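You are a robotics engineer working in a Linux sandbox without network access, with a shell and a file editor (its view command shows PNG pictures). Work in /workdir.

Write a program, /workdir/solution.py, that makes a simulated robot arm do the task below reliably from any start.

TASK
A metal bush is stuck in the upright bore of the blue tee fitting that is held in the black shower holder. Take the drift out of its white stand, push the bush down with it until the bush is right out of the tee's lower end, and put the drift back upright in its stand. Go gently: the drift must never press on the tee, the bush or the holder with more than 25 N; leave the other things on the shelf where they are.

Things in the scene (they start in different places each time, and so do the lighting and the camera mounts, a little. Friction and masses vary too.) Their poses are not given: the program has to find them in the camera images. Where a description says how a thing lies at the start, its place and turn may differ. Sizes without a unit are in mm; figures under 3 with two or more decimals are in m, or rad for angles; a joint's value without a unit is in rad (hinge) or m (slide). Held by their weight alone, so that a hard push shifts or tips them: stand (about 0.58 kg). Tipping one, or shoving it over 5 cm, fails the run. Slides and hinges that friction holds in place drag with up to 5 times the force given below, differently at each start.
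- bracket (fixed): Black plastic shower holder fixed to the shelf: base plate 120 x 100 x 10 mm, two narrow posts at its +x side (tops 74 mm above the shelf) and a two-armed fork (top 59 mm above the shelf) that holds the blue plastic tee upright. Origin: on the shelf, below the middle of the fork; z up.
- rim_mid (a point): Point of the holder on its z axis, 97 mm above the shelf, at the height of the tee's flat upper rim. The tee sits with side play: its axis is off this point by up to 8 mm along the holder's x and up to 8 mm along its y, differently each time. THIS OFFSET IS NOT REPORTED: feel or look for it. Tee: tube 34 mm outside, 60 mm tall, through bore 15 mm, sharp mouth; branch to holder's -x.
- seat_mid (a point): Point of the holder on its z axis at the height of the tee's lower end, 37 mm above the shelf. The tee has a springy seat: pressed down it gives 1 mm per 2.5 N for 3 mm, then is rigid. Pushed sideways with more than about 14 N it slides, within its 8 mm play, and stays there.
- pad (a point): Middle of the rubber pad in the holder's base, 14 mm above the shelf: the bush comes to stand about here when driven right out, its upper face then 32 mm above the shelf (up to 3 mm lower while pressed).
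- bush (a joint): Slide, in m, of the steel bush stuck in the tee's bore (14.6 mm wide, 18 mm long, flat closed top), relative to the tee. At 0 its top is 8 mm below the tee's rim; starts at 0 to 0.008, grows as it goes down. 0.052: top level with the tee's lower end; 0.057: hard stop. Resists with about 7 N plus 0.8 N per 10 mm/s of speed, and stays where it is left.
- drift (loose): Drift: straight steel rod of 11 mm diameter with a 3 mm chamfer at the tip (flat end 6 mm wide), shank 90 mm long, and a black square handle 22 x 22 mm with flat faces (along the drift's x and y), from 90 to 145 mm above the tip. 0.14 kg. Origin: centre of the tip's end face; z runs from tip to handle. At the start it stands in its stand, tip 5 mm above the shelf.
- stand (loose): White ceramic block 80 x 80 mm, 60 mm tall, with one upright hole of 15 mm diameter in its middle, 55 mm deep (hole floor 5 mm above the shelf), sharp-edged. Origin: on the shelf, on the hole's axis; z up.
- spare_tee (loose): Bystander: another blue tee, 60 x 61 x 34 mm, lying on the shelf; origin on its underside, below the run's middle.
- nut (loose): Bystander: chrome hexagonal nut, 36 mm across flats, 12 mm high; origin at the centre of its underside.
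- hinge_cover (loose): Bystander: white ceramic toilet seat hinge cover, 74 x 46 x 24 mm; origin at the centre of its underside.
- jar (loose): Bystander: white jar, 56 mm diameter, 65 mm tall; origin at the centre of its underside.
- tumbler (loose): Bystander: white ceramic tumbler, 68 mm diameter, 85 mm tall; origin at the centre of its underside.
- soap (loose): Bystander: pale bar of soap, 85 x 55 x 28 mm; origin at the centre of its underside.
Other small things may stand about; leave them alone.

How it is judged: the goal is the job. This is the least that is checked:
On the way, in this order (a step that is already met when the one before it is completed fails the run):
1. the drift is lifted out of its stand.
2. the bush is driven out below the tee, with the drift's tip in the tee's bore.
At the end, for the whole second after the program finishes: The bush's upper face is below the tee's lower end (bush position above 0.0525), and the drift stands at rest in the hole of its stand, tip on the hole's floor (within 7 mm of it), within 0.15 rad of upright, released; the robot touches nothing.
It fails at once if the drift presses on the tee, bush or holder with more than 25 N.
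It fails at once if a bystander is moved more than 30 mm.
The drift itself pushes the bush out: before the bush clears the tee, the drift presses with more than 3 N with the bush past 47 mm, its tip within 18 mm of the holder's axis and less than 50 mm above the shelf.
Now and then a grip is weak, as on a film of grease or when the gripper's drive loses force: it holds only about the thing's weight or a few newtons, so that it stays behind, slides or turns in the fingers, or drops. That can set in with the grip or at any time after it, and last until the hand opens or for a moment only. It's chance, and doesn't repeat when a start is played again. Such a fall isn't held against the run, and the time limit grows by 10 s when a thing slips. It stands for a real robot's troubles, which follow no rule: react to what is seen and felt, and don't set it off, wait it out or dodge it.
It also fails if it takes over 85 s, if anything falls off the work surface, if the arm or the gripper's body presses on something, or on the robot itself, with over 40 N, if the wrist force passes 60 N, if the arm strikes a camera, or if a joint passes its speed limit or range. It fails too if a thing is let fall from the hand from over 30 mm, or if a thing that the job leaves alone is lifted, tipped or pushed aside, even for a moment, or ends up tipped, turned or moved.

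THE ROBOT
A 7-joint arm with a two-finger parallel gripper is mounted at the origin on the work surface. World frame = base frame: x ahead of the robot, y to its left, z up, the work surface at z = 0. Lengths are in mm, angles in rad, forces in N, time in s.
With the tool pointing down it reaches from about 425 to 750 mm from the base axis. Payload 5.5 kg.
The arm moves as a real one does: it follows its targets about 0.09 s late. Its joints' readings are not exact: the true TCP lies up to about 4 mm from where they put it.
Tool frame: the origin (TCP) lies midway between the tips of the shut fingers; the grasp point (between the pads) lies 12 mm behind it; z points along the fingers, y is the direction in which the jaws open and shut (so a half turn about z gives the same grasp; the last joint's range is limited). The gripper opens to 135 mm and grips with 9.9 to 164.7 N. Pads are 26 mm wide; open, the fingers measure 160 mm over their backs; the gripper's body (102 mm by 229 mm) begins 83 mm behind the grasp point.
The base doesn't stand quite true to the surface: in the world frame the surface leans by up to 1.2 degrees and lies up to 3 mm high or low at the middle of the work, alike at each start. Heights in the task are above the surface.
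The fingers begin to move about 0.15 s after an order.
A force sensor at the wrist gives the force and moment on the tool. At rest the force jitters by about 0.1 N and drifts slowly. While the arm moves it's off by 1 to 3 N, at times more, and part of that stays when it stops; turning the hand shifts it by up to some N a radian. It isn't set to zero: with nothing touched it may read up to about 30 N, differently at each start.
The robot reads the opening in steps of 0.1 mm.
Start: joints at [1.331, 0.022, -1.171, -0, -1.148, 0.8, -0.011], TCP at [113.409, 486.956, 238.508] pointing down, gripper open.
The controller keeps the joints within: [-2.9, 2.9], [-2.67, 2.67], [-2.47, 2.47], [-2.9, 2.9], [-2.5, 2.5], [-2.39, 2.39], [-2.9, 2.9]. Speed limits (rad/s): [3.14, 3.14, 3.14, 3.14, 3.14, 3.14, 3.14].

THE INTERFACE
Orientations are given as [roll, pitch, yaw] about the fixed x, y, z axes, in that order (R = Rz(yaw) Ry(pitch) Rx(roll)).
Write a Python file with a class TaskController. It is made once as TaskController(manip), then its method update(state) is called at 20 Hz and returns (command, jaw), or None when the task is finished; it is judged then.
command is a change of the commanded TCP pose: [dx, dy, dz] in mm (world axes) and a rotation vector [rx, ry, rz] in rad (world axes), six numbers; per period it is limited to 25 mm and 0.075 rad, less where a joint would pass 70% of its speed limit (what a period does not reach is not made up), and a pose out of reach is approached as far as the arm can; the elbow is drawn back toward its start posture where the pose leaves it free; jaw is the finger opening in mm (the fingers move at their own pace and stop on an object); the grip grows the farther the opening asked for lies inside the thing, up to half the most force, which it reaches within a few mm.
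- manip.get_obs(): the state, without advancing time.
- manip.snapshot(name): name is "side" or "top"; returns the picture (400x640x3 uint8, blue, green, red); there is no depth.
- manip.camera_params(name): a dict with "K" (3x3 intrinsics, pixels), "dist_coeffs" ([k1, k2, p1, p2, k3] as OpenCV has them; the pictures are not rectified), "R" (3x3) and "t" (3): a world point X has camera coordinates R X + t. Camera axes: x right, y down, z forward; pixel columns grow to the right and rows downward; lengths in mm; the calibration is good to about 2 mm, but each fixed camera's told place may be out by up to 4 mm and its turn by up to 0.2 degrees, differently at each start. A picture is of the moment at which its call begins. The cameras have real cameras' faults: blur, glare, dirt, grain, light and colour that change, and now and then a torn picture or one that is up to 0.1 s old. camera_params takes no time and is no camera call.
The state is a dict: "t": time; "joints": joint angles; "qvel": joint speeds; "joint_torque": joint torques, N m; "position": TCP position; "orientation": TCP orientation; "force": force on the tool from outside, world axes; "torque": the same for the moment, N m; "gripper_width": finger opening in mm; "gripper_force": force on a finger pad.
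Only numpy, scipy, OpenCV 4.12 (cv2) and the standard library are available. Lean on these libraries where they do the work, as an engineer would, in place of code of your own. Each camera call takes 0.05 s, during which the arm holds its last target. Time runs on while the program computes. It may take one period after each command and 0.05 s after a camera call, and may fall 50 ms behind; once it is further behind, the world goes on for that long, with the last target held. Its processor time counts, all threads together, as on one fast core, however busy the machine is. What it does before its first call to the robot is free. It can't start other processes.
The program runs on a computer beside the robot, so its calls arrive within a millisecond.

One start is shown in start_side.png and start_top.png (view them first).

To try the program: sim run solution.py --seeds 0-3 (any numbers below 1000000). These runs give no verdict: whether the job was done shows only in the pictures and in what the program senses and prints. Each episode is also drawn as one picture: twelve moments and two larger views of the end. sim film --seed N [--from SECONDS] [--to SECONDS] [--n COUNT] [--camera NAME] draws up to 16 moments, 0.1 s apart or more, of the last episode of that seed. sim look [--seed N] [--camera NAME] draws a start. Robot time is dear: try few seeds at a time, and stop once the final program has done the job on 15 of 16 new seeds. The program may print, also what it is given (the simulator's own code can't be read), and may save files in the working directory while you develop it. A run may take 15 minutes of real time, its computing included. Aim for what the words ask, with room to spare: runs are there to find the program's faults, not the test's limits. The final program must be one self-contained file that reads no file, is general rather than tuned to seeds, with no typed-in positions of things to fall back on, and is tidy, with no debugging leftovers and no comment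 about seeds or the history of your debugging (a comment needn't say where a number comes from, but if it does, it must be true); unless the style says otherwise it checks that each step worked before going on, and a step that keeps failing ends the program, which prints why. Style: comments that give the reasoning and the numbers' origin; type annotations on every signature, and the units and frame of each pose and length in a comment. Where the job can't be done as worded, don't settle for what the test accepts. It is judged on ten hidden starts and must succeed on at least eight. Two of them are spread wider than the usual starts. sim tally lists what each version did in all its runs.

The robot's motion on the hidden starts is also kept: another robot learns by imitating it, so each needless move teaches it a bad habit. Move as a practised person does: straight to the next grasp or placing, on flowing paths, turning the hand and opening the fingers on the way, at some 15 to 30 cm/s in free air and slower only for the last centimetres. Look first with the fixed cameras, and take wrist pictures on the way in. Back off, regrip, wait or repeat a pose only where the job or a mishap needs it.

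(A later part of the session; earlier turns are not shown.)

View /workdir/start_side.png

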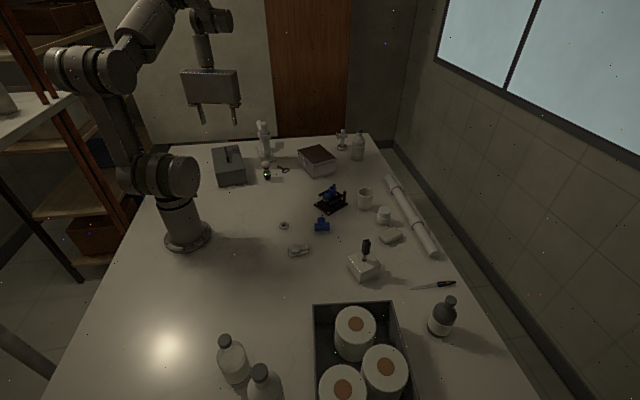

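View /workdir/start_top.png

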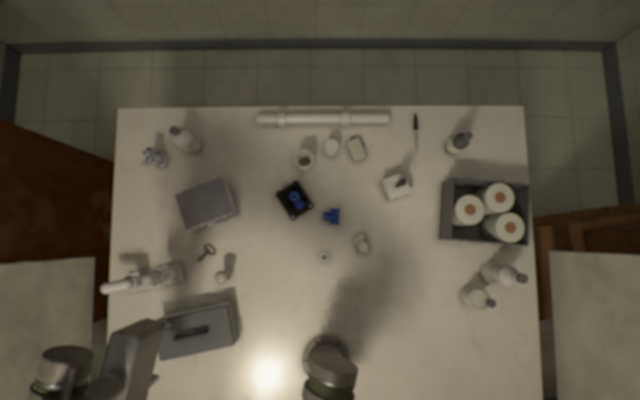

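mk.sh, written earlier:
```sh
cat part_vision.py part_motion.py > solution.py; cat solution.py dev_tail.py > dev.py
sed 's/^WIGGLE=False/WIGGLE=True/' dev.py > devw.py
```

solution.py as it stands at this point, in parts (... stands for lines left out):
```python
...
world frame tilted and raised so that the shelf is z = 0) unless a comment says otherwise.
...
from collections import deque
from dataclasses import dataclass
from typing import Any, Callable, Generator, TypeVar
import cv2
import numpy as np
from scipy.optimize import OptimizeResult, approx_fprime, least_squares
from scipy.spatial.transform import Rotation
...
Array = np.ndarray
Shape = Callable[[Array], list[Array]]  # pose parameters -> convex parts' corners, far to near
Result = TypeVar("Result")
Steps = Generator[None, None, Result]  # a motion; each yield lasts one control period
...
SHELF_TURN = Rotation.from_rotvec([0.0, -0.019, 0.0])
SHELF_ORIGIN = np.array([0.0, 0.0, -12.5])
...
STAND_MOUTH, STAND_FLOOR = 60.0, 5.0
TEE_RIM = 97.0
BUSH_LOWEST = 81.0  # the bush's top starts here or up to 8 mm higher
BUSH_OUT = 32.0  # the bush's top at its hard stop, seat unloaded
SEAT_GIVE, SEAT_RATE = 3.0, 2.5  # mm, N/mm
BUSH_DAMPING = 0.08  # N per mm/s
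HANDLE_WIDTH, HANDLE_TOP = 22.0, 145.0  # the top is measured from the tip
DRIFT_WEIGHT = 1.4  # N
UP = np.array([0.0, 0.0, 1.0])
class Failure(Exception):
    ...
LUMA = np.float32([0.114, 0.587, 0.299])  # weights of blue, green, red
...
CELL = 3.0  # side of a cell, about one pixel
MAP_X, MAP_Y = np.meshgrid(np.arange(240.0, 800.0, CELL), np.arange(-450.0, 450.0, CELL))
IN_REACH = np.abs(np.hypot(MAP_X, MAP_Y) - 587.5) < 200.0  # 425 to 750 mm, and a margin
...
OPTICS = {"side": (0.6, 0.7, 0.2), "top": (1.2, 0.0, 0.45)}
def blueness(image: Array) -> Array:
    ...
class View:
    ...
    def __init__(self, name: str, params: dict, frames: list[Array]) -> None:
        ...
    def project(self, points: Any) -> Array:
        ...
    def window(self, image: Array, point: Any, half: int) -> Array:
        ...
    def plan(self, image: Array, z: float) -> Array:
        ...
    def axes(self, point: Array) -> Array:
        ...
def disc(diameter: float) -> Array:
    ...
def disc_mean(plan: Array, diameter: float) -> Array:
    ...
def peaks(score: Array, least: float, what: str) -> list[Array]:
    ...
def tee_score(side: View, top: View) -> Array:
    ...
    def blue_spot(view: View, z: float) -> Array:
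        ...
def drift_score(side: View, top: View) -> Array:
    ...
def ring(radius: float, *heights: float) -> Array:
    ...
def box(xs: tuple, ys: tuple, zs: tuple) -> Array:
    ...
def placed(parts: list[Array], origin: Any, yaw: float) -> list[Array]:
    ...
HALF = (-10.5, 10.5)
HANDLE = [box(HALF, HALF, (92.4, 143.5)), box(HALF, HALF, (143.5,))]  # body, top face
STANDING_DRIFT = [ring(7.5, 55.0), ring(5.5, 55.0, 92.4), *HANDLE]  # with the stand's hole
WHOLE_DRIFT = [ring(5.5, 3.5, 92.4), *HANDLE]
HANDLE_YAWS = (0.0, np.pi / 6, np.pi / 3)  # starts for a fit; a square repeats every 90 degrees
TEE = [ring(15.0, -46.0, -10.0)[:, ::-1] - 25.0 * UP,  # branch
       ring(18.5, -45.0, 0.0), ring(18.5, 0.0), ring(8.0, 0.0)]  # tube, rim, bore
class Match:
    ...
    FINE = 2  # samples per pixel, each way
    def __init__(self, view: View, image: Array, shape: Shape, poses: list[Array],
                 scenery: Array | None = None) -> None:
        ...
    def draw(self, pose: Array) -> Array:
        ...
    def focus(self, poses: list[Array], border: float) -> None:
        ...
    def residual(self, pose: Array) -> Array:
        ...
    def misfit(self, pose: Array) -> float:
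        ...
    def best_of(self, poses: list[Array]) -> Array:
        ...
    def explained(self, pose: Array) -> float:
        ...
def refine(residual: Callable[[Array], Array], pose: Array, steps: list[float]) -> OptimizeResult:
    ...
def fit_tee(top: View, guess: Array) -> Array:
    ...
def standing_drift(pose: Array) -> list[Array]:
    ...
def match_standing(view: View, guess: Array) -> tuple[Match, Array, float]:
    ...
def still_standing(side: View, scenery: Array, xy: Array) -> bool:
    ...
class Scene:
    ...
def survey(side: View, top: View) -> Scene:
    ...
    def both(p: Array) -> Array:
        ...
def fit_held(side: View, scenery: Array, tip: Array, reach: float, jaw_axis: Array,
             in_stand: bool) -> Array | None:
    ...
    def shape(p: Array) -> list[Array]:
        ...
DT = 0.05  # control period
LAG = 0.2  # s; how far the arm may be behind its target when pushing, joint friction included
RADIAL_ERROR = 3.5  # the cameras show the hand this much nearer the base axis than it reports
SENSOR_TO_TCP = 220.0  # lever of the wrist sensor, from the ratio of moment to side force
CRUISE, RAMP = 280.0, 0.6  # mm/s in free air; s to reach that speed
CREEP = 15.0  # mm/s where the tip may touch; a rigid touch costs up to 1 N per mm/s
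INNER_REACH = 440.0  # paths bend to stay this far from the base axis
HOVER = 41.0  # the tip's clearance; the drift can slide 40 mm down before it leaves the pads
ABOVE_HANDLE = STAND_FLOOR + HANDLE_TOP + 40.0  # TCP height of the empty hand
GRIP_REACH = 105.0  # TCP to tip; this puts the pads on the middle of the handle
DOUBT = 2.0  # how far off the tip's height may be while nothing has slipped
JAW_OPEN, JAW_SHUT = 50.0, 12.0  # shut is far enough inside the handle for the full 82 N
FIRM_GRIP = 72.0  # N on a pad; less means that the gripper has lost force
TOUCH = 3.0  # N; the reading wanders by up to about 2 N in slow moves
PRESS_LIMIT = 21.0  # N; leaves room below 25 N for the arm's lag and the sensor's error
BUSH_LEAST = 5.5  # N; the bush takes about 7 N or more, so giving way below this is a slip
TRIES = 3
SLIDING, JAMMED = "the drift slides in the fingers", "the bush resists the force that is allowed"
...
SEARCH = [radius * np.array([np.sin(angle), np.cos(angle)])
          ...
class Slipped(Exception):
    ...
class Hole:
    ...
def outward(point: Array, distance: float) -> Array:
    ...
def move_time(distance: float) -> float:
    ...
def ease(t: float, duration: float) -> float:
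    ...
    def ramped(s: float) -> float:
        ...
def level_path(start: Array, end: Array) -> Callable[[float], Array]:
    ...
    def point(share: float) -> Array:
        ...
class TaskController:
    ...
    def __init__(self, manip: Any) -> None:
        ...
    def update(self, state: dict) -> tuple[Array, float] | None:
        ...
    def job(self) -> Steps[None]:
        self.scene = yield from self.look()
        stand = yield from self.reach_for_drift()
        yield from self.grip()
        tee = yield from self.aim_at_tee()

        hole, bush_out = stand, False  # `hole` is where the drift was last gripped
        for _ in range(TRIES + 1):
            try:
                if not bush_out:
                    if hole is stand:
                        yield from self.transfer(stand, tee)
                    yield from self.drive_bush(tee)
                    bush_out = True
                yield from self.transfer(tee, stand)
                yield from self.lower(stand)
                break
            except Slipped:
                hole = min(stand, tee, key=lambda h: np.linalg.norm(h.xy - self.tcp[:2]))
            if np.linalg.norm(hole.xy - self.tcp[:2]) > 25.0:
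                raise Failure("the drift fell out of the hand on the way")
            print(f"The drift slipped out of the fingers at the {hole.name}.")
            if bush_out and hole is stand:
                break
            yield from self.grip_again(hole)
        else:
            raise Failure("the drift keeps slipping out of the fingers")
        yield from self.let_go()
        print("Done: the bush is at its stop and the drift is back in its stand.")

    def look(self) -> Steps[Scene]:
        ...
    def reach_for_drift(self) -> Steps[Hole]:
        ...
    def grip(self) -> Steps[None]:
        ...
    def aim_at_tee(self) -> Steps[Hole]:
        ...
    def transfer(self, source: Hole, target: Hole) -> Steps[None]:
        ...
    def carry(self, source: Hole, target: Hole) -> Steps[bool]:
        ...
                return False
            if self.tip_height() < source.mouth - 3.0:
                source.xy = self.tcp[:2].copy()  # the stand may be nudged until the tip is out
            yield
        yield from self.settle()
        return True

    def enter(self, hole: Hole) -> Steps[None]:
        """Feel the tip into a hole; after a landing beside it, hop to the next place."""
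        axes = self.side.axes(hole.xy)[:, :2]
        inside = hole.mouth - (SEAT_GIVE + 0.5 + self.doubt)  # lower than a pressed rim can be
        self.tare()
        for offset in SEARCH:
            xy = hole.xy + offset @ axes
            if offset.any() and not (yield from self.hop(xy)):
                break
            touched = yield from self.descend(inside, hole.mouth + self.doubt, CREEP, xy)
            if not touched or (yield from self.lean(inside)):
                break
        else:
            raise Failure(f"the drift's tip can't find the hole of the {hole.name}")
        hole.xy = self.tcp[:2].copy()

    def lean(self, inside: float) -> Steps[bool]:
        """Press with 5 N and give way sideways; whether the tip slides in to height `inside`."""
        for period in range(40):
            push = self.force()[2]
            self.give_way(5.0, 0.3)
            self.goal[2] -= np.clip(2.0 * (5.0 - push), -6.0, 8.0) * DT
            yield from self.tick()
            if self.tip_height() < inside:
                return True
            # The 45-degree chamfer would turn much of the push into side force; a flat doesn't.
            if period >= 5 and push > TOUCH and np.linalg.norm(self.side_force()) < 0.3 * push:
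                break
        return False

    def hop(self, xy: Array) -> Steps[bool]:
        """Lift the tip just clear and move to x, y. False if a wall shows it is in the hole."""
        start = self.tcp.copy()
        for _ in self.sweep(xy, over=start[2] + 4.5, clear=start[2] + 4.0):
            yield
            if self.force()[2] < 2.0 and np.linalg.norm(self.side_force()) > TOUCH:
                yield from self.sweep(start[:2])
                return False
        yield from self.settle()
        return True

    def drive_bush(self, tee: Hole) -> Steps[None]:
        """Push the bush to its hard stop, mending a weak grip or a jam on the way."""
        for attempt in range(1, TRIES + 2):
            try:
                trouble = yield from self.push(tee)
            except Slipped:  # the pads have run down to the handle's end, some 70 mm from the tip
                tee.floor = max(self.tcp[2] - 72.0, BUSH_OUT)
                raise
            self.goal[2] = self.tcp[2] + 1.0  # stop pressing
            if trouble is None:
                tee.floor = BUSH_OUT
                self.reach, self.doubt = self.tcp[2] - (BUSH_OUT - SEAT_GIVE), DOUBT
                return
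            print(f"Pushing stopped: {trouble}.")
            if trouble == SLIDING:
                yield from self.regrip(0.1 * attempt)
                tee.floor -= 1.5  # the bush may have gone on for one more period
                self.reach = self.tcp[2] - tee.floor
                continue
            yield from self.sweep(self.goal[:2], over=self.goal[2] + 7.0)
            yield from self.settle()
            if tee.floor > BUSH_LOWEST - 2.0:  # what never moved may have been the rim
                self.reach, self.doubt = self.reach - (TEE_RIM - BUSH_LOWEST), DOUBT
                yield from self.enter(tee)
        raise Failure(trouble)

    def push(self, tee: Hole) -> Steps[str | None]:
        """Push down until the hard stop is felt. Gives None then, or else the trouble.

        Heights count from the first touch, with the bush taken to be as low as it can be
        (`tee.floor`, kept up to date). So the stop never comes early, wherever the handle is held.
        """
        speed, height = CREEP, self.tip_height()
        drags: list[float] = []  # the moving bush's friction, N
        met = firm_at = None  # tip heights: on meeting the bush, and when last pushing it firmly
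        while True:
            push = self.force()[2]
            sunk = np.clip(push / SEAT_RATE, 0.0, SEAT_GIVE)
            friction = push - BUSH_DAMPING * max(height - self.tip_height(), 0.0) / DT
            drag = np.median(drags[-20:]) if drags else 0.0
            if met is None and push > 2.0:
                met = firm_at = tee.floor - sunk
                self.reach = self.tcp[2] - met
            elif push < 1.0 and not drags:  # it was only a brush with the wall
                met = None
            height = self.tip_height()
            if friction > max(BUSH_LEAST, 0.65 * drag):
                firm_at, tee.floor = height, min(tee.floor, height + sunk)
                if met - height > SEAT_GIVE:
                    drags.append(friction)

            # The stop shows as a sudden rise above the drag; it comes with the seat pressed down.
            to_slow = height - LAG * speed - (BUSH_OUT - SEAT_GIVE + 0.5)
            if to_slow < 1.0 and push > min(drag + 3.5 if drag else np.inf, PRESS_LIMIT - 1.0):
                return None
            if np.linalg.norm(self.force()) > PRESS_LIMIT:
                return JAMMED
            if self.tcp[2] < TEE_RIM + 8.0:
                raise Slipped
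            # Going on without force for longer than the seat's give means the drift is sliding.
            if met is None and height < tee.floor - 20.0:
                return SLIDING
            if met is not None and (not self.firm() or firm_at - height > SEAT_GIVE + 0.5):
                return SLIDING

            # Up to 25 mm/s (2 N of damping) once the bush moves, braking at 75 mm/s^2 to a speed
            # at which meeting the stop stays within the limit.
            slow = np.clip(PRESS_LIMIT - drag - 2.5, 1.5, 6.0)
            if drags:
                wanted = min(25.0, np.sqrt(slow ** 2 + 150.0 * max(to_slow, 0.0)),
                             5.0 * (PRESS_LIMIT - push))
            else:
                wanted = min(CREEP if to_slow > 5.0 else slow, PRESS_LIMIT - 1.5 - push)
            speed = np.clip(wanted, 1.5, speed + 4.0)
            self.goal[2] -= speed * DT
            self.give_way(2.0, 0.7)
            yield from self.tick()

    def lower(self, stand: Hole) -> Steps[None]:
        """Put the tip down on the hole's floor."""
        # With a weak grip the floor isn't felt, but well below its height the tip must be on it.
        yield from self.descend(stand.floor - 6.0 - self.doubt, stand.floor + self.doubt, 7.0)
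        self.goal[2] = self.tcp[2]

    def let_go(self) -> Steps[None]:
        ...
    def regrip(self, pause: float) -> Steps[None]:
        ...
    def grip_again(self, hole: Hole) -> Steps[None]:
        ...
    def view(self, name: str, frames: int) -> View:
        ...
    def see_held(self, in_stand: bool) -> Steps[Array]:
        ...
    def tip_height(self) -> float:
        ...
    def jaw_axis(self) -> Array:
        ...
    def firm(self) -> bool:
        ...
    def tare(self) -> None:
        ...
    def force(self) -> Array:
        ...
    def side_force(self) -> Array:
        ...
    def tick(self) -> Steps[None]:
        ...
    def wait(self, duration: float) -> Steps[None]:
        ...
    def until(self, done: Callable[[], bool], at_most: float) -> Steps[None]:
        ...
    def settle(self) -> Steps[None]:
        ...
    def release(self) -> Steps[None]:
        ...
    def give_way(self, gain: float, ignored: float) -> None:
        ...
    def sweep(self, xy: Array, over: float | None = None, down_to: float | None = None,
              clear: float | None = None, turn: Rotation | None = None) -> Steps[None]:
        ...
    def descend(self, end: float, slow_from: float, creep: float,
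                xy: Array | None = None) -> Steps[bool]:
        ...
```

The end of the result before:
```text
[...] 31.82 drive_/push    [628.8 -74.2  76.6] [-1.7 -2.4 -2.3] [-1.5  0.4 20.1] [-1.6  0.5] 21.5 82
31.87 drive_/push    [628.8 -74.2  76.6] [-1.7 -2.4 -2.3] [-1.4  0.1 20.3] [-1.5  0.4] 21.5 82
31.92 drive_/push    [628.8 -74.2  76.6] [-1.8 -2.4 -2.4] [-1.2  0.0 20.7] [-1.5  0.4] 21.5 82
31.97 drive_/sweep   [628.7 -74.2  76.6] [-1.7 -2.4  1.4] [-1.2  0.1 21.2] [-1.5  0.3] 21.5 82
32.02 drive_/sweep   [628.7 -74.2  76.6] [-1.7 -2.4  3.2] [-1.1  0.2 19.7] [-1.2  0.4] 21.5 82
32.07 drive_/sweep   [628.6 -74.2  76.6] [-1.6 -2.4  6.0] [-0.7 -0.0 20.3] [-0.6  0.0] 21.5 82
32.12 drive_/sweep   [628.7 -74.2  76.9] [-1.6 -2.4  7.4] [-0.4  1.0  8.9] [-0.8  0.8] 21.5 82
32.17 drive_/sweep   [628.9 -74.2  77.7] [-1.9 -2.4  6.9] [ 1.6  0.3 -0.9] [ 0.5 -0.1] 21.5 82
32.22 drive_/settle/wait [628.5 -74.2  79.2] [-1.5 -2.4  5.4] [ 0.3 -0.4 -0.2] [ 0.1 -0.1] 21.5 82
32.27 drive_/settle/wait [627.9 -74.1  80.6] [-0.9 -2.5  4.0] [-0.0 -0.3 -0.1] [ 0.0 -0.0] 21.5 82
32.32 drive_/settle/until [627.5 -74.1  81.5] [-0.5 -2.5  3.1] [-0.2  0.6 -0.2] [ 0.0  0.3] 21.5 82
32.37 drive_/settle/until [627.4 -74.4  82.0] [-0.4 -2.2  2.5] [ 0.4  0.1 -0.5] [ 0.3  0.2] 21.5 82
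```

```bash
cd /workdir && python3 - <<'E'
s=open('part_motion.py').read()
a=s.index('    def enter(self');b=s.index('    def lean(self')
s=s[:a]+'''    def enter(self, hole: Hole) -> Steps[None]:
        """Feel the tip into a hole; after a landing beside it, hop to the next place."""
        axes = self.side.axes(hole.xy)[:, :2]
        places = deque(hole.xy + offset @ axes for offset in SEARCH)
        inside = hole.mouth - (SEAT_GIVE + 0.5 + self.doubt)  # lower than a pressed rim can be
        slow_from, landed = hole.mouth + self.doubt, None
        self.tare()
        while True:
            xy = places.popleft()
            touched = yield from self.descend(inside, slow_from, CREEP, xy)
            if touched and not (yield from self.lean(inside)):
                # The bush lies 8 mm or more below the rim. If the tip hangs lower than is known,
                # it lands on both above `inside`, and the lower landing was the one in the bore.
                inside = max(inside, self.tip_height() - 4.5)
                if landed is not None and landed[2] - self.reach < inside:
                    places.appendleft(landed[:2])
                landed = self.tcp.copy()
            elif hole.name == "stand" or (yield from self.in_bore(xy - hole.xy)):
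                hole.xy = self.tcp[:2].copy()
                return
            if not places:
                raise Failure(f"the drift's tip can't find the hole of the {hole.name}")
            # Joint friction swallows the first 5 mm of a move, and then the arm lurches.
            slow_from = max(self.tip_height(), inside + 4.5) + 10.0 + self.doubt
            top = slow_from + self.reach
            yield from self.sweep(places[0], over=top, clear=top - 1.0)

'''+s[b:]
a=s.index('    def hop(self');b=s.index('    def drive_bush(self')
s=s[:a]+'''    def in_bore(self, offset: Array) -> Steps[bool]:
        """Whether a tip that went down `offset` (x, y) from the aim is in the tee, not beside it.

        Only the outer search places can miss the rim; then there is no wall farther out.
        """
        if np.linalg.norm(offset) < 9.0:
            return True
        out = offset / np.linalg.norm(offset)
        for _ in range(20):  # 10 mm: the bore's 4 mm of play, and the arm's lag
            self.goal[:2] += 0.5 * out
            yield from self.tick()
            if self.side_force() @ out < -1.5:
                self.goal[:2] = self.tcp[:2] - 2.0 * out
                return True
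        return False

'''+s[b:]
a=s.index('            if trouble == SLIDING:');b=s.index('        raise Failure(trouble)')
s=s[:a]+'''            if trouble == JAMMED and tee.floor > BUSH_LOWEST - 2.0:
                # What never moved may be the rim, which the bush starts up to 16 mm below.
                self.reach, self.doubt = self.reach - (TEE_RIM - BUSH_LOWEST), 8.0
                yield from self.sweep(self.goal[:2], over=self.goal[2] + 12.0)
                yield from self.settle()
                yield from self.enter(tee)
            else:  # a fresh grip also frees a drift that leans and wedges in the bore
                yield from self.regrip(0.1 * attempt)
                tee.floor -= 1.5  # the bush may have gone on for one more period
                self.reach = self.tcp[2] - tee.floor
'''+s[b:]
def rep(x,y):
    global s
    assert s.count(x)==1,x
    s=s.replace(x,y)
rep('''        drags: list[float] = []  # the moving bush's friction, N
''','''        drags: list[tuple[float, float]] = []  # tip height and friction (N) while the bush moves
''')
rep('''            drag = np.median(drags[-20:]) if drags else 0.0
''','''            # The drag just before the last millimetre: it creeps up if the drift rubs in the bore.
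            earlier = [force for z, force in drags if z > height + 1.0]
            drag = np.median(earlier[-5:]) if earlier else 0.0
''')
rep("drags.append(friction)","drags.append((height, friction))")
rep('''            if to_slow < 1.0 and push > min(drag + 3.5 if drag else np.inf, PRESS_LIMIT - 1.0):
                return None
''','''            stopped = PRESS_LIMIT - 1.0
            if drag:
                stopped = np.clip(stopped, drag + 1.5, drag + 3.5)
            if to_slow < 1.0 and friction > stopped:
                return None
''')
rep("stand.floor - 6.0 - self.doubt","stand.floor - 10.0 - self.doubt")
open('part_motion.py','w').write(s)
E
sh mk.sh; awk 'length>100' solution.py; grep -n "def push" -A52 part_motion.py
```

```text
343:    def push(self, tee: Hole) -> Steps[str | None]:
344-        """Push down until the hard stop is felt. Gives None then, or else the trouble.
345-
346-        Heights count from the first touch, with the bush taken to be as low as it can be
347-        (`tee.floor`, kept up to date). So the stop never comes early, wherever the handle is held.
348-        """
349-        speed, height = CREEP, self.tip_height()
350-        drags: list[tuple[float, float]] = []  # tip height and friction (N) while the bush moves
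351-        met = firm_at = None  # tip heights: on meeting the bush, and when last pushing it firmly
352-        while True:
353-            push = self.force()[2]
354-            sunk = np.clip(push / SEAT_RATE, 0.0, SEAT_GIVE)
355-            friction = push - BUSH_DAMPING * max(height - self.tip_height(), 0.0) / DT
356-            # The drag just before the last millimetre: it creeps up if the drift rubs in the bore.
357-            earlier = [force for z, force in drags if z > height + 1.0]
358-            drag = np.median(earlier[-5:]) if earlier else 0.0
359-            if met is None and push > 2.0:
360-                met = firm_at = tee.floor - sunk
361-                self.reach = self.tcp[2] - met
362-            elif push < 1.0 and not drags:  # it was only a brush with the wall
363-                met = None
364-            height = self.tip_height()
365-            if friction > max(BUSH_LEAST, 0.65 * drag):
366-                firm_at, tee.floor = height, min(tee.floor, height + sunk)
367-                if met - height > SEAT_GIVE:
368-                    drags.append((height, friction))
369-
370-            # The stop shows as a sudden rise above the drag; it comes with the seat pressed down.
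371-            to_slow = height - LAG * speed - (BUSH_OUT - SEAT_GIVE + 0.5)
372-            stopped = PRESS_LIMIT - 1.0
373-            if drag:
374-                stopped = np.clip(stopped, drag + 1.5, drag + 3.5)
375-            if to_slow < 1.0 and friction > stopped:
376-                return None
377-            if np.linalg.norm(self.force()) > PRESS_LIMIT:
378-                return JAMMED
379-            if self.tcp[2] < TEE_RIM + 8.0:
380-                raise Slipped
381-            # Going on without force for longer than the seat's give means the drift is sliding.
382-            if met is None and height < tee.floor - 20.0:
383-                return SLIDING
384-            if met is not None and (not self.firm() or firm_at - height > SEAT_GIVE + 0.5):
385-                return SLIDING
386-
387-            # Up to 25 mm/s (2 N of damping) once the bush moves, braking at 75 mm/s^2 to a speed
388-            # at which meeting the stop stays within the limit.
389-            slow = np.clip(PRESS_LIMIT - drag - 2.5, 1.5, 6.0)
390-            if drags:
391-                wanted = min(25.0, np.sqrt(slow ** 2 + 150.0 * max(to_slow, 0.0)),
392-                             5.0 * (PRESS_LIMIT - push))
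393-            else:
394-                wanted = min(CREEP if to_slow > 5.0 else slow, PRESS_LIMIT - 1.5 - push)
395-            speed = np.clip(wanted, 1.5, speed + 4.0)
```

```bash
cd /workdir && cat dev.py faultA.py > devA.py && cat dev.py faultB.py > devB.py && sim run devB.py --seeds 23-24 2>&1 | tail -40; sim run devA.py --seeds 22 2>&1 | tail -30
```

```text
seed 23: ran (30.25 s, 0.7 s of it while the program computed)
  peaks (forces smoothed over 0.04 s; joint_speed as a share of its limit): {'wrist_N': 16.12, 'joint_speed': 0.32}
  printed:
    5.1 grip [ 560.8 -139.7  110.6] 21.753999999999998 [-3.9  1.8] -62
    held [0.5 1.2]
    5.1 release [ 560.8 -139.9  110.6] tip 5.6
    6.8 grip [ 560.9 -139.9  126.6] 21.605 [-3.9  1.8] -62
    held [ -2.  -14.7]
    The drift has slid about 15 mm down in the fingers.
    16.5 in tee [682.  149.5 212.1] moved [0.1 0.6] took 6.9
    Pushing stopped: the drift slides in the fingers.
    22.2 stop [681.4 147.4 144.4] reach 115.4 drag 13.6 moved [-0.5 -1.5]
    held [-1.6  0.6]
    26.5 in stand [ 560.6 -139.6  169.8] moved [0.  0.1] took 1.7
    27.8 release [ 561.1 -140.   121. ] tip 5.6
    Done: the bush is at its stop and the drift is back in its stand.
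    /workdir/logs/r20889633.pkl maxF 15.9 q7 2.32 mingrip 0
seed 24: ran (29.62 s, 0.77 s of it while the program computed)
  peaks (forces smoothed over 0.04 s; joint_speed as a share of its limit): {'wrist_N': 16.49, 'joint_speed': 0.19}
  printed:
    4.5 grip [628.2 161.7 110.7] 21.605 [ 1.4 -5.6] -108
    held [-1.6  3.8]
    4.5 release [628.2 161.7 110.7] tip 5.7
    6.2 grip [627.9 161.5 125.4] 21.605 [ 1.4 -5.6] -108
    held [  1.  -14.3]
    The drift has slid about 14 mm down in the fingers.
    16.0 in tee [ 571.8 -148.   208.8] moved [-0.6  0.6] took 7.2
    Pushing stopped: the drift slides in the fingers.
    21.4 stop [ 569.6 -148.5  141.2] reach 112.2 drag 13.2 moved [-2.7  0.1]
    held [-0.2 -0.4]
    25.8 in stand [628.3 162.2 166.7] moved [0.4 0.8] took 1.6
    27.1 release [628.5 161.1 117.2] tip 5.0
    Done: the bush is at its stop and the drift is back in its stand.
    /workdir/logs/r20885185.pkl maxF 16.1 q7 1.54 mingrip 0
seed 23 drawn, picture: /workdir/pics/film_32_23.png
seed 24 drawn, picture: /workdir/pics/film_32_24.png
2 run
seed 22: ran (29.58 s, 0.38 s of it while the program computed)
  peaks (forces smoothed over 0.04 s; joint_speed as a share of its limit): {'wrist_N': 17.37, 'joint_speed': 0.2}
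  printed:
    4.0 grip [516.9 168.9 110.7] 22.052 [3.1 7.4] -125
    held [-3.  -2.3]
    The drift slipped out of the fingers at the stand.
    5.1 release [518.8 168.8 192. ] tip 87.0
    7.1 grip [518.  169.  110.6] 21.605 [3.1 7.4] -125
    held [ 1.4 -3.2]
    11.7 in tee [638.1 -53.7 196.4] moved [-1.   4.8] took 2.3
    15.5 stop [638.1 -52.2 137.1] reach 108.1 drag 11.3 moved [-1.   6.3]
    The drift slipped out of the fingers at the tee.
    16.4 release [640.4 -52.4 211.8] tip 103.7
    18.2 grip [640.9 -51.8 137.6] 21.605 [3.1 7.4] -125
    held [-2.  -2.7]
    25.8 in stand [522.6 167.7 161.2] moved [-1.3 -6.3] took 5.1
    27.1 release [521.5 167.7 111.3] tip 6.3
    Done: the bush is at its stop and the drift is back in its stand.
    /workdir/logs/r20947579.pkl maxF 13.4 q7 1.07 mingrip 0
seed 22 drawn, picture: /workdir/pics/film_33_22.png
1 run
```

```bash
cd /workdir && cat > faultC.py <<'E'

# injected fault: aim 12.5 mm off along the side camera's view
Dev=TaskController
class TaskController(Dev):
    def aim_at_tee(s):
        tee=yield from super().aim_at_tee();tee.xy=tee.xy+12.5*s.side.axes(tee.xy)[1,:2];return tee
    def in_bore(s,o):
        r=yield from super().in_bore(o);print('in_bore',o,r);return r
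E
cat dev.py faultC.py > devC.py; sim run devC.py --seeds 25 2>&1 | tail -30
```

```text
seed 25: ran (38.02 s, 0.57 s of it while the program computed)
  peaks (forces smoothed over 0.04 s; joint_speed as a share of its limit): {'wrist_N': 15.65, 'joint_speed': 0.31}
  printed:
    4.6 grip [ 454.3 -118.3  110.6] 21.753999999999998 [3.8 6.7] -83
    held [0.6 2.8]
    held [0.3 2.7]
    in_bore [ 0.7 11. ] False
    in_bore [ -0.7 -11. ] True
    25.9 in tee [472.3 189.8 194.8] moved [  0.7 -14.3] took 18.6
    29.8 stop [473.1 192.3 133.9] reach 104.9 drag 12.5 moved [  1.5 -11.8]
    held [-0.1 -1.3]
    34.2 in stand [ 455.  -117.6  158.7] moved [0.1 0.3] took 1.8
    35.5 release [ 455.1 -117.9  110.5] tip 5.6
    Done: the bush is at its stop and the drift is back in its stand.
    /workdir/logs/r21031139.pkl maxF 14.2 q7 1.97 mingrip 82
seed 25 drawn, picture: /workdir/pics/film_34_25.png
1 run
```

```bash
cd /workdir && python3 - <<'E'
s=open('part_motion.py').read()
def rep(x,y):
    global s
    assert s.count(x)==1,x
    s=s.replace(x,y)
rep('''                yield from self.lower(stand)
                break
            except Slipped:
''','''                short = yield from self.lower(stand)
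                # The tip's height was last set at the bush's stop, so the stand's floor checks
                # that stop. The bush is still clear of the tee 4.5 mm short of it.
                if short < 2.0 + self.doubt or not self.firm():
                    print(f"The stand's floor confirms the bush's stop to {abs(short):.1f} mm.")
                    break
                print(f"The bush has stopped about {short:.0f} mm early; pushing again.")
                hole, bush_out, tee.floor = stand, False, BUSH_OUT + short
                self.reach -= short
                continue
            except Slipped:
''')
rep('''                if short < 2.0 + self.doubt or not self.firm():
                    print(f"The stand's floor confirms the bush's stop to {abs(short):.1f} mm.")
                    break
                print(f"The bush has stopped about {short:.0f} mm early; pushing again.")
''','''                print(f"The stand's floor and the bush's stop agree to {abs(short):.1f} mm.")
                if short < 2.0 + self.doubt or not self.firm():
                    break
                print("The bush has stopped early; pushing again.")
''')
rep('raise Failure("the drift keeps slipping out of the fingers")','raise Failure("the drift keeps slipping, or the bush keeps stopping early")')
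rep('''    def lower(self, stand: Hole) -> Steps[None]:
        """Put the tip down on the hole's floor."""''','''    def lower(self, stand: Hole) -> Steps[float]:
        """Put the tip down on the hole's floor; gives how much farther down than known it was."""''')
rep('''        self.goal[2] = self.tcp[2]

    def let_go''','''        self.goal[2] = self.tcp[2]
        return stand.floor - self.tip_height()

    def let_go''')
open('part_motion.py','w').write(s)
E
sh mk.sh; awk 'length>100' solution.py
cat > faultD.py <<'E'

# injected fault: the first push takes a point 8 mm above the stop for the stop
Dev=TaskController
class TaskController(Dev):
    n=0
    def push(s,tee):
        g=super().push(tee);s.n+=1
        try:
            while True:
                if s.n==1 and s.tcp[2]-105<40: return None
                next(g);yield
        except StopIteration as e: return e.value
E
cat dev.py faultD.py > devD.py; sim run devD.py --seeds 26 2>&1 | tail -30
```

```text
seed 26: ran (35.57 s, 0.62 s of it while the program computed)
  peaks (forces smoothed over 0.04 s; joint_speed as a share of its limit): {'wrist_N': 17.05, 'joint_speed': 0.24}
  printed:
    5.3 grip [ 598.2 -209.   111. ] 21.605 [ 4.1 -2.2] -105
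    held [-1.1  3.3]
    held [-1.5  0.3]
    9.4 in tee [646.9  84.9 196. ] moved [0.1 0.5] took 1.6
    12.0 stop [646.5  85.  144.4] reach 115.4 drag 13.5 moved [-0.3  0.5]
    held [-0.3  9.4]
    16.3 in stand [ 599.6 -208.9  169.9] moved [0.7 0.1] took 1.7
    The stand's floor and the bush's stop agree to 9.5 mm.
    The bush has stopped early; pushing again.
    held [-1.5  0.8]
    23.0 in tee [647.5  85.3 196.8] moved [-0.1  0.6] took 1.7
    27.5 stop [646.9  84.9 134.3] reach 105.3 drag 0.5 moved [-0.8  0.1]
    held [-0.1 -0.7]
    31.8 in stand [ 600.9 -209.2  159.7] moved [0.2 0.1] took 1.6
    The stand's floor and the bush's stop agree to 0.6 mm.
    33.0 release [ 600.3 -209.3  110.9] tip 5.6
    Done: the bush is at its stop and the drift is back in its stand.
    /workdir/logs/r21123866.pkl maxF 14.6 q7 1.66 mingrip 82
seed 26 drawn, picture: /workdir/pics/film_35_26.png
1 run
```

```bash
cd /workdir && python3 - <<'E'
s=open('part_motion.py').read()
x='''print(f"The stand's floor and the bush's stop agree to {abs(short):.1f} mm.")'''
assert x in s
s=s.replace(x,'''print(f"Checked against the stand's floor, the stop is {abs(short):.1f} mm off.")''')
open('part_motion.py','w').write(s)
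E
sh mk.sh; awk 'length>100' solution.py; python3 -m pyflakes solution.py 2>&1 | head; sim run solution.py --seeds 1000-1003 2>&1
```

```text
seed 1000: ran (20.87 s, 0.47 s of it while the program computed)
  peaks (forces smoothed over 0.04 s; joint_speed as a share of its limit): {'wrist_N': 17.79, 'joint_speed': 0.26}
  printed:
    Checked against the stand's floor, the stop is 0.2 mm off.
    Done: the bush is at its stop and the drift is back in its stand.
seed 1001: ran (21.78 s, 0.43 s of it while the program computed)
  peaks (forces smoothed over 0.04 s; joint_speed as a share of its limit): {'wrist_N': 17.84, 'joint_speed': 0.29}
  printed:
    Checked against the stand's floor, the stop is 0.5 mm off.
    Done: the bush is at its stop and the drift is back in its stand.
seed 1002: ran (21.65 s, 0.45 s of it while the program computed)
  peaks (forces smoothed over 0.04 s; joint_speed as a share of its limit): {'wrist_N': 18.1, 'joint_speed': 0.2}
  printed:
    The grip has lost force; gripping again in the stand.
    Checked against the stand's floor, the stop is 0.2 mm off.
    Done: the bush is at its stop and the drift is back in its stand.
seed 1003: ran (21.52 s, 0.47 s of it while the program computed)
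  peaks (forces smoothed over 0.04 s; joint_speed as a share of its limit): {'wrist_N': 18.17, 'joint_speed': 0.28}
  printed:
    Checked against the stand's floor, the stop is 0.6 mm off.
    Done: the bush is at its stop and the drift is back in its stand.
seed 1000 drawn, picture: /workdir/pics/film_39_1000.png
seed 1001 drawn, picture: /workdir/pics/film_39_1001.png
seed 1002 drawn, picture: /workdir/pics/film_39_1002.png
seed 1003 drawn, picture: /workdir/pics/film_39_1003.png
4 run
```

View /workdir/pics/film_39_1002.png

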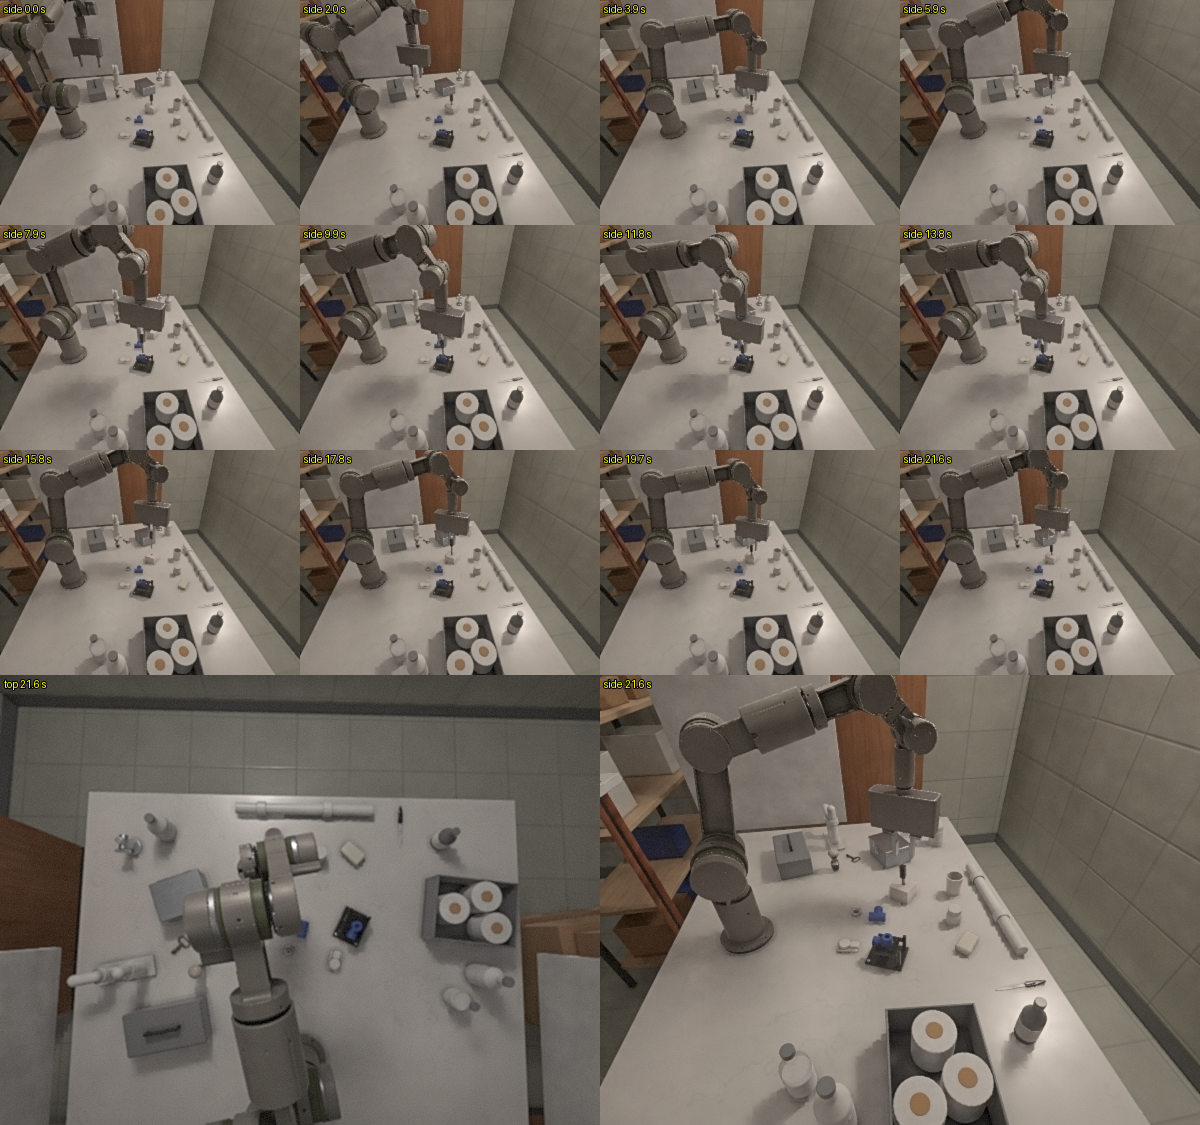

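```bash
cd /workdir && sim run solution.py --seeds 1004-1009 2>&1 | grep -v drawn
```

```text
seed 1004: ran (20.26 s, 0.46 s of it while the program computed)
  peaks (forces smoothed over 0.04 s; joint_speed as a share of its limit): {'wrist_N': 15.52, 'joint_speed': 0.24}
  printed:
    Checked against the stand's floor, the stop is 0.4 mm off.
    Done: the bush is at its stop and the drift is back in its stand.
seed 1005: ran (21.0 s, 0.5 s of it while the program computed)
  peaks (forces smoothed over 0.04 s; joint_speed as a share of its limit): {'wrist_N': 12.26, 'joint_speed': 0.28}
  printed:
    Checked against the stand's floor, the stop is 0.5 mm off.
    Done: the bush is at its stop and the drift is back in its stand.
seed 1006: ran (21.38 s, 0.33 s of it while the program computed)
  peaks (forces smoothed over 0.04 s; joint_speed as a share of its limit): {'wrist_N': 17.95, 'joint_speed': 0.19}
  printed:
    Checked against the stand's floor, the stop is 0.1 mm off.
    Done: the bush is at its stop and the drift is back in its stand.
seed 1007: ran (20.51 s, 0.46 s of it while the program computed)
  peaks (forces smoothed over 0.04 s; joint_speed as a share of its limit): {'wrist_N': 11.53, 'joint_speed': 0.29}
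  printed:
    The grip has lost force; gripping again in the stand.
    Checked against the stand's floor, the stop is 0.1 mm off.
    Done: the bush is at its stop and the drift is back in its stand.
seed 1008: ran (20.14 s, 0.29 s of it while the program computed)
  peaks (forces smoothed over 0.04 s; joint_speed as a share of its limit): {'wrist_N': 16.51, 'joint_speed': 0.33}
  printed:
    Checked against the stand's floor, the stop is 0.1 mm off.
    Done: the bush is at its stop and the drift is back in its stand.
seed 1009: ran (21.18 s, 0.33 s of it while the program computed)
  peaks (forces smoothed over 0.04 s; joint_speed as a share of its limit): {'wrist_N': 16.86, 'joint_speed': 0.22}
  printed:
    Checked against the stand's floor, the stop is 0.4 mm off.
    Done: the bush is at its stop and the drift is back in its stand.
6 run
```

```bash
cd /workdir && sim run solution.py --seeds 1010-1015 2>&1; sim tally | tail -8
```

```text
seed 1010: ran (20.64 s, 0.44 s of it while the program computed)
  peaks (forces smoothed over 0.04 s; joint_speed as a share of its limit): {'wrist_N': 18.05, 'joint_speed': 0.19}
  printed:
    The grip has lost force; gripping again in the stand.
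    Checked against the stand's floor, the stop is 0.2 mm off.
    Done: the bush is at its stop and the drift is back in its stand.
seed 1011: ran (20.86 s, 0.51 s of it while the program computed)
  peaks (forces smoothed over 0.04 s; joint_speed as a share of its limit): {'wrist_N': 17.7, 'joint_speed': 0.33}
  printed:
    Checked against the stand's floor, the stop is 0.3 mm off.
    Done: the bush is at its stop and the drift is back in its stand.
seed 1012: ran (21.56 s, 0.51 s of it while the program computed)
  peaks (forces smoothed over 0.04 s; joint_speed as a share of its limit): {'wrist_N': 15.71, 'joint_speed': 0.26}
  printed:
    Checked against the stand's floor, the stop is 0.6 mm off.
    Done: the bush is at its stop and the drift is back in its stand.
seed 1013: ran (22.12 s, 0.52 s of it while the program computed)
  peaks (forces smoothed over 0.04 s; joint_speed as a share of its limit): {'wrist_N': 17.52, 'joint_speed': 0.23}
  printed:
    Checked against the stand's floor, the stop is 0.5 mm off.
    Done: the bush is at its stop and the drift is back in its stand.
seed 1014: ran (20.82 s, 0.28 s of it while the program computed)
  peaks (forces smoothed over 0.04 s; joint_speed as a share of its limit): {'wrist_N': 17.73, 'joint_speed': 0.33}
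  printed:
    Checked against the stand's floor, the stop is 0.2 mm off.
    Done: the bush is at its stop and the drift is back in its stand.
seed 1015: ran (20.62 s, 0.42 s of it while the program computed)
  peaks (forces smoothed over 0.04 s; joint_speed as a share of its limit): {'wrist_N': 14.94, 'joint_speed': 0.2}
  printed:
    Checked against the stand's floor, the stop is 0.1 mm off.
    Done: the bush is at its stop and the drift is back in its stand.
seed 1010 drawn, picture: /workdir/pics/film_51_1010.png
seed 1011 drawn, picture: /workdir/pics/film_51_1011.png
seed 1012 drawn, picture: /workdir/pics/film_51_1012.png
seed 1013 drawn, picture: /workdir/pics/film_51_1013.png
seed 1014 drawn, picture: /workdir/pics/film_51_1014.png
seed 1015 drawn, picture: /workdir/pics/film_51_1015.png
6 run
version 6, dev.py: 6 runs, on seeds 10-11,17-20; peak wrist force 17 N, highest fall 0 mm, largest shift of a thing to be left alone 0 mm
version 7, devA.py: 2 runs, on seeds 21-22; peak wrist force 23 N, highest fall 0 mm, largest shift of a thing to be left alone 0 mm
version 8, devB.py: 2 runs, on seeds 23-24; peak wrist force 18 N, highest fall 0 mm, largest shift of a thing to be left alone 0 mm
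version 9, devB.py: 2 runs, on seeds 23-24; peak wrist force 16 N, highest fall 0 mm, largest shift of a thing to be left alone 0 mm
version 10, devA.py: 1 runs, on seeds 22; peak wrist force 17 N, highest fall 0 mm, largest shift of a thing to be left alone 0 mm
version 11, devC.py: 1 runs, on seeds 25; peak wrist force 16 N, highest fall 0 mm, largest shift of a thing to be left alone 0 mm
version 12, devD.py: 1 runs, on seeds 26; peak wrist force 17 N, highest fall 0 mm, largest shift of a thing to be left alone 0 mm
version 13, solution.py as it stands: 16 runs, on seeds 1000-1015; peak wrist force 18 N, highest fall 0 mm, largest shift of a thing to be left alone 0 mm
```

View /workdir/pics/film_51_1013.png

```bash
cd /workdir && cat part_vision.py part_motion.py | cmp - solution.py && wc -l solution.py && grep -niE "seed|debug|open\(|pickle|TODO" solution.py; python3 - <<'E'
import ast
t=ast.parse(open('/workdir/solution.py').read())
for n in ast.walk(t):
    if isinstance(n,ast.FunctionDef):
        if n.returns is None or any(a.annotation is None and a.arg!='self' for a in n.args.args): print('untyped',n.name)
names=[n.name for n in ast.walk(t) if isinstance(n,ast.FunctionDef)]+[x.id for n in t.body if isinstance(n,ast.Assign) for x in ast.walk(n.targets[0]) if isinstance(x,ast.Name)]
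import re;s=open('/workdir/solution.py').read()
print('unused',[n for n in names if len(re.findall(r'\b'+n+r'\b',s))<2])
E
```

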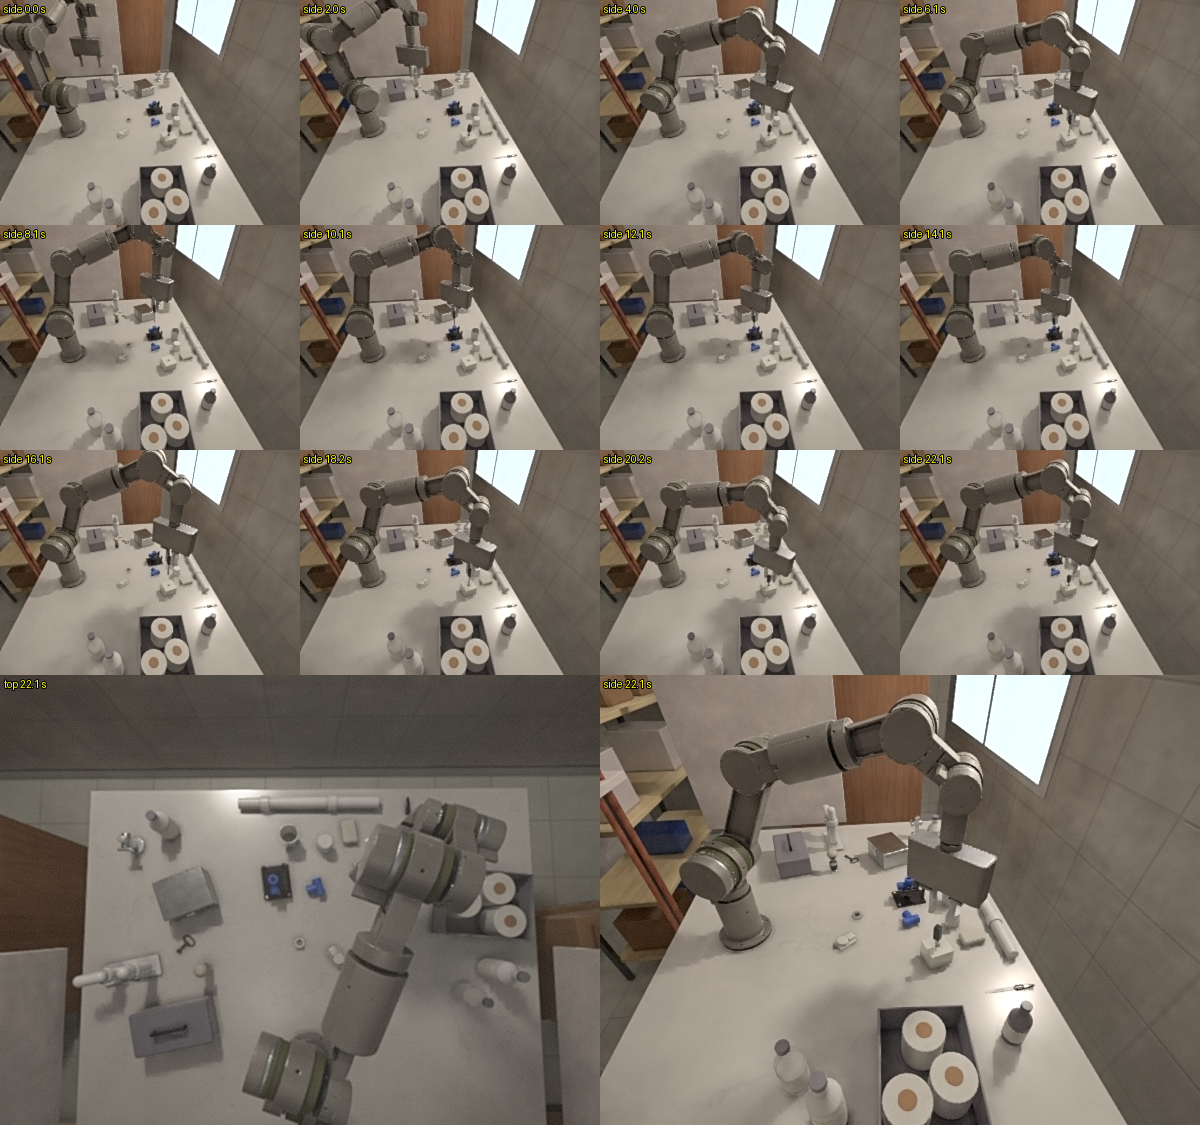

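```text
961 solution.py
unused ['update']
```

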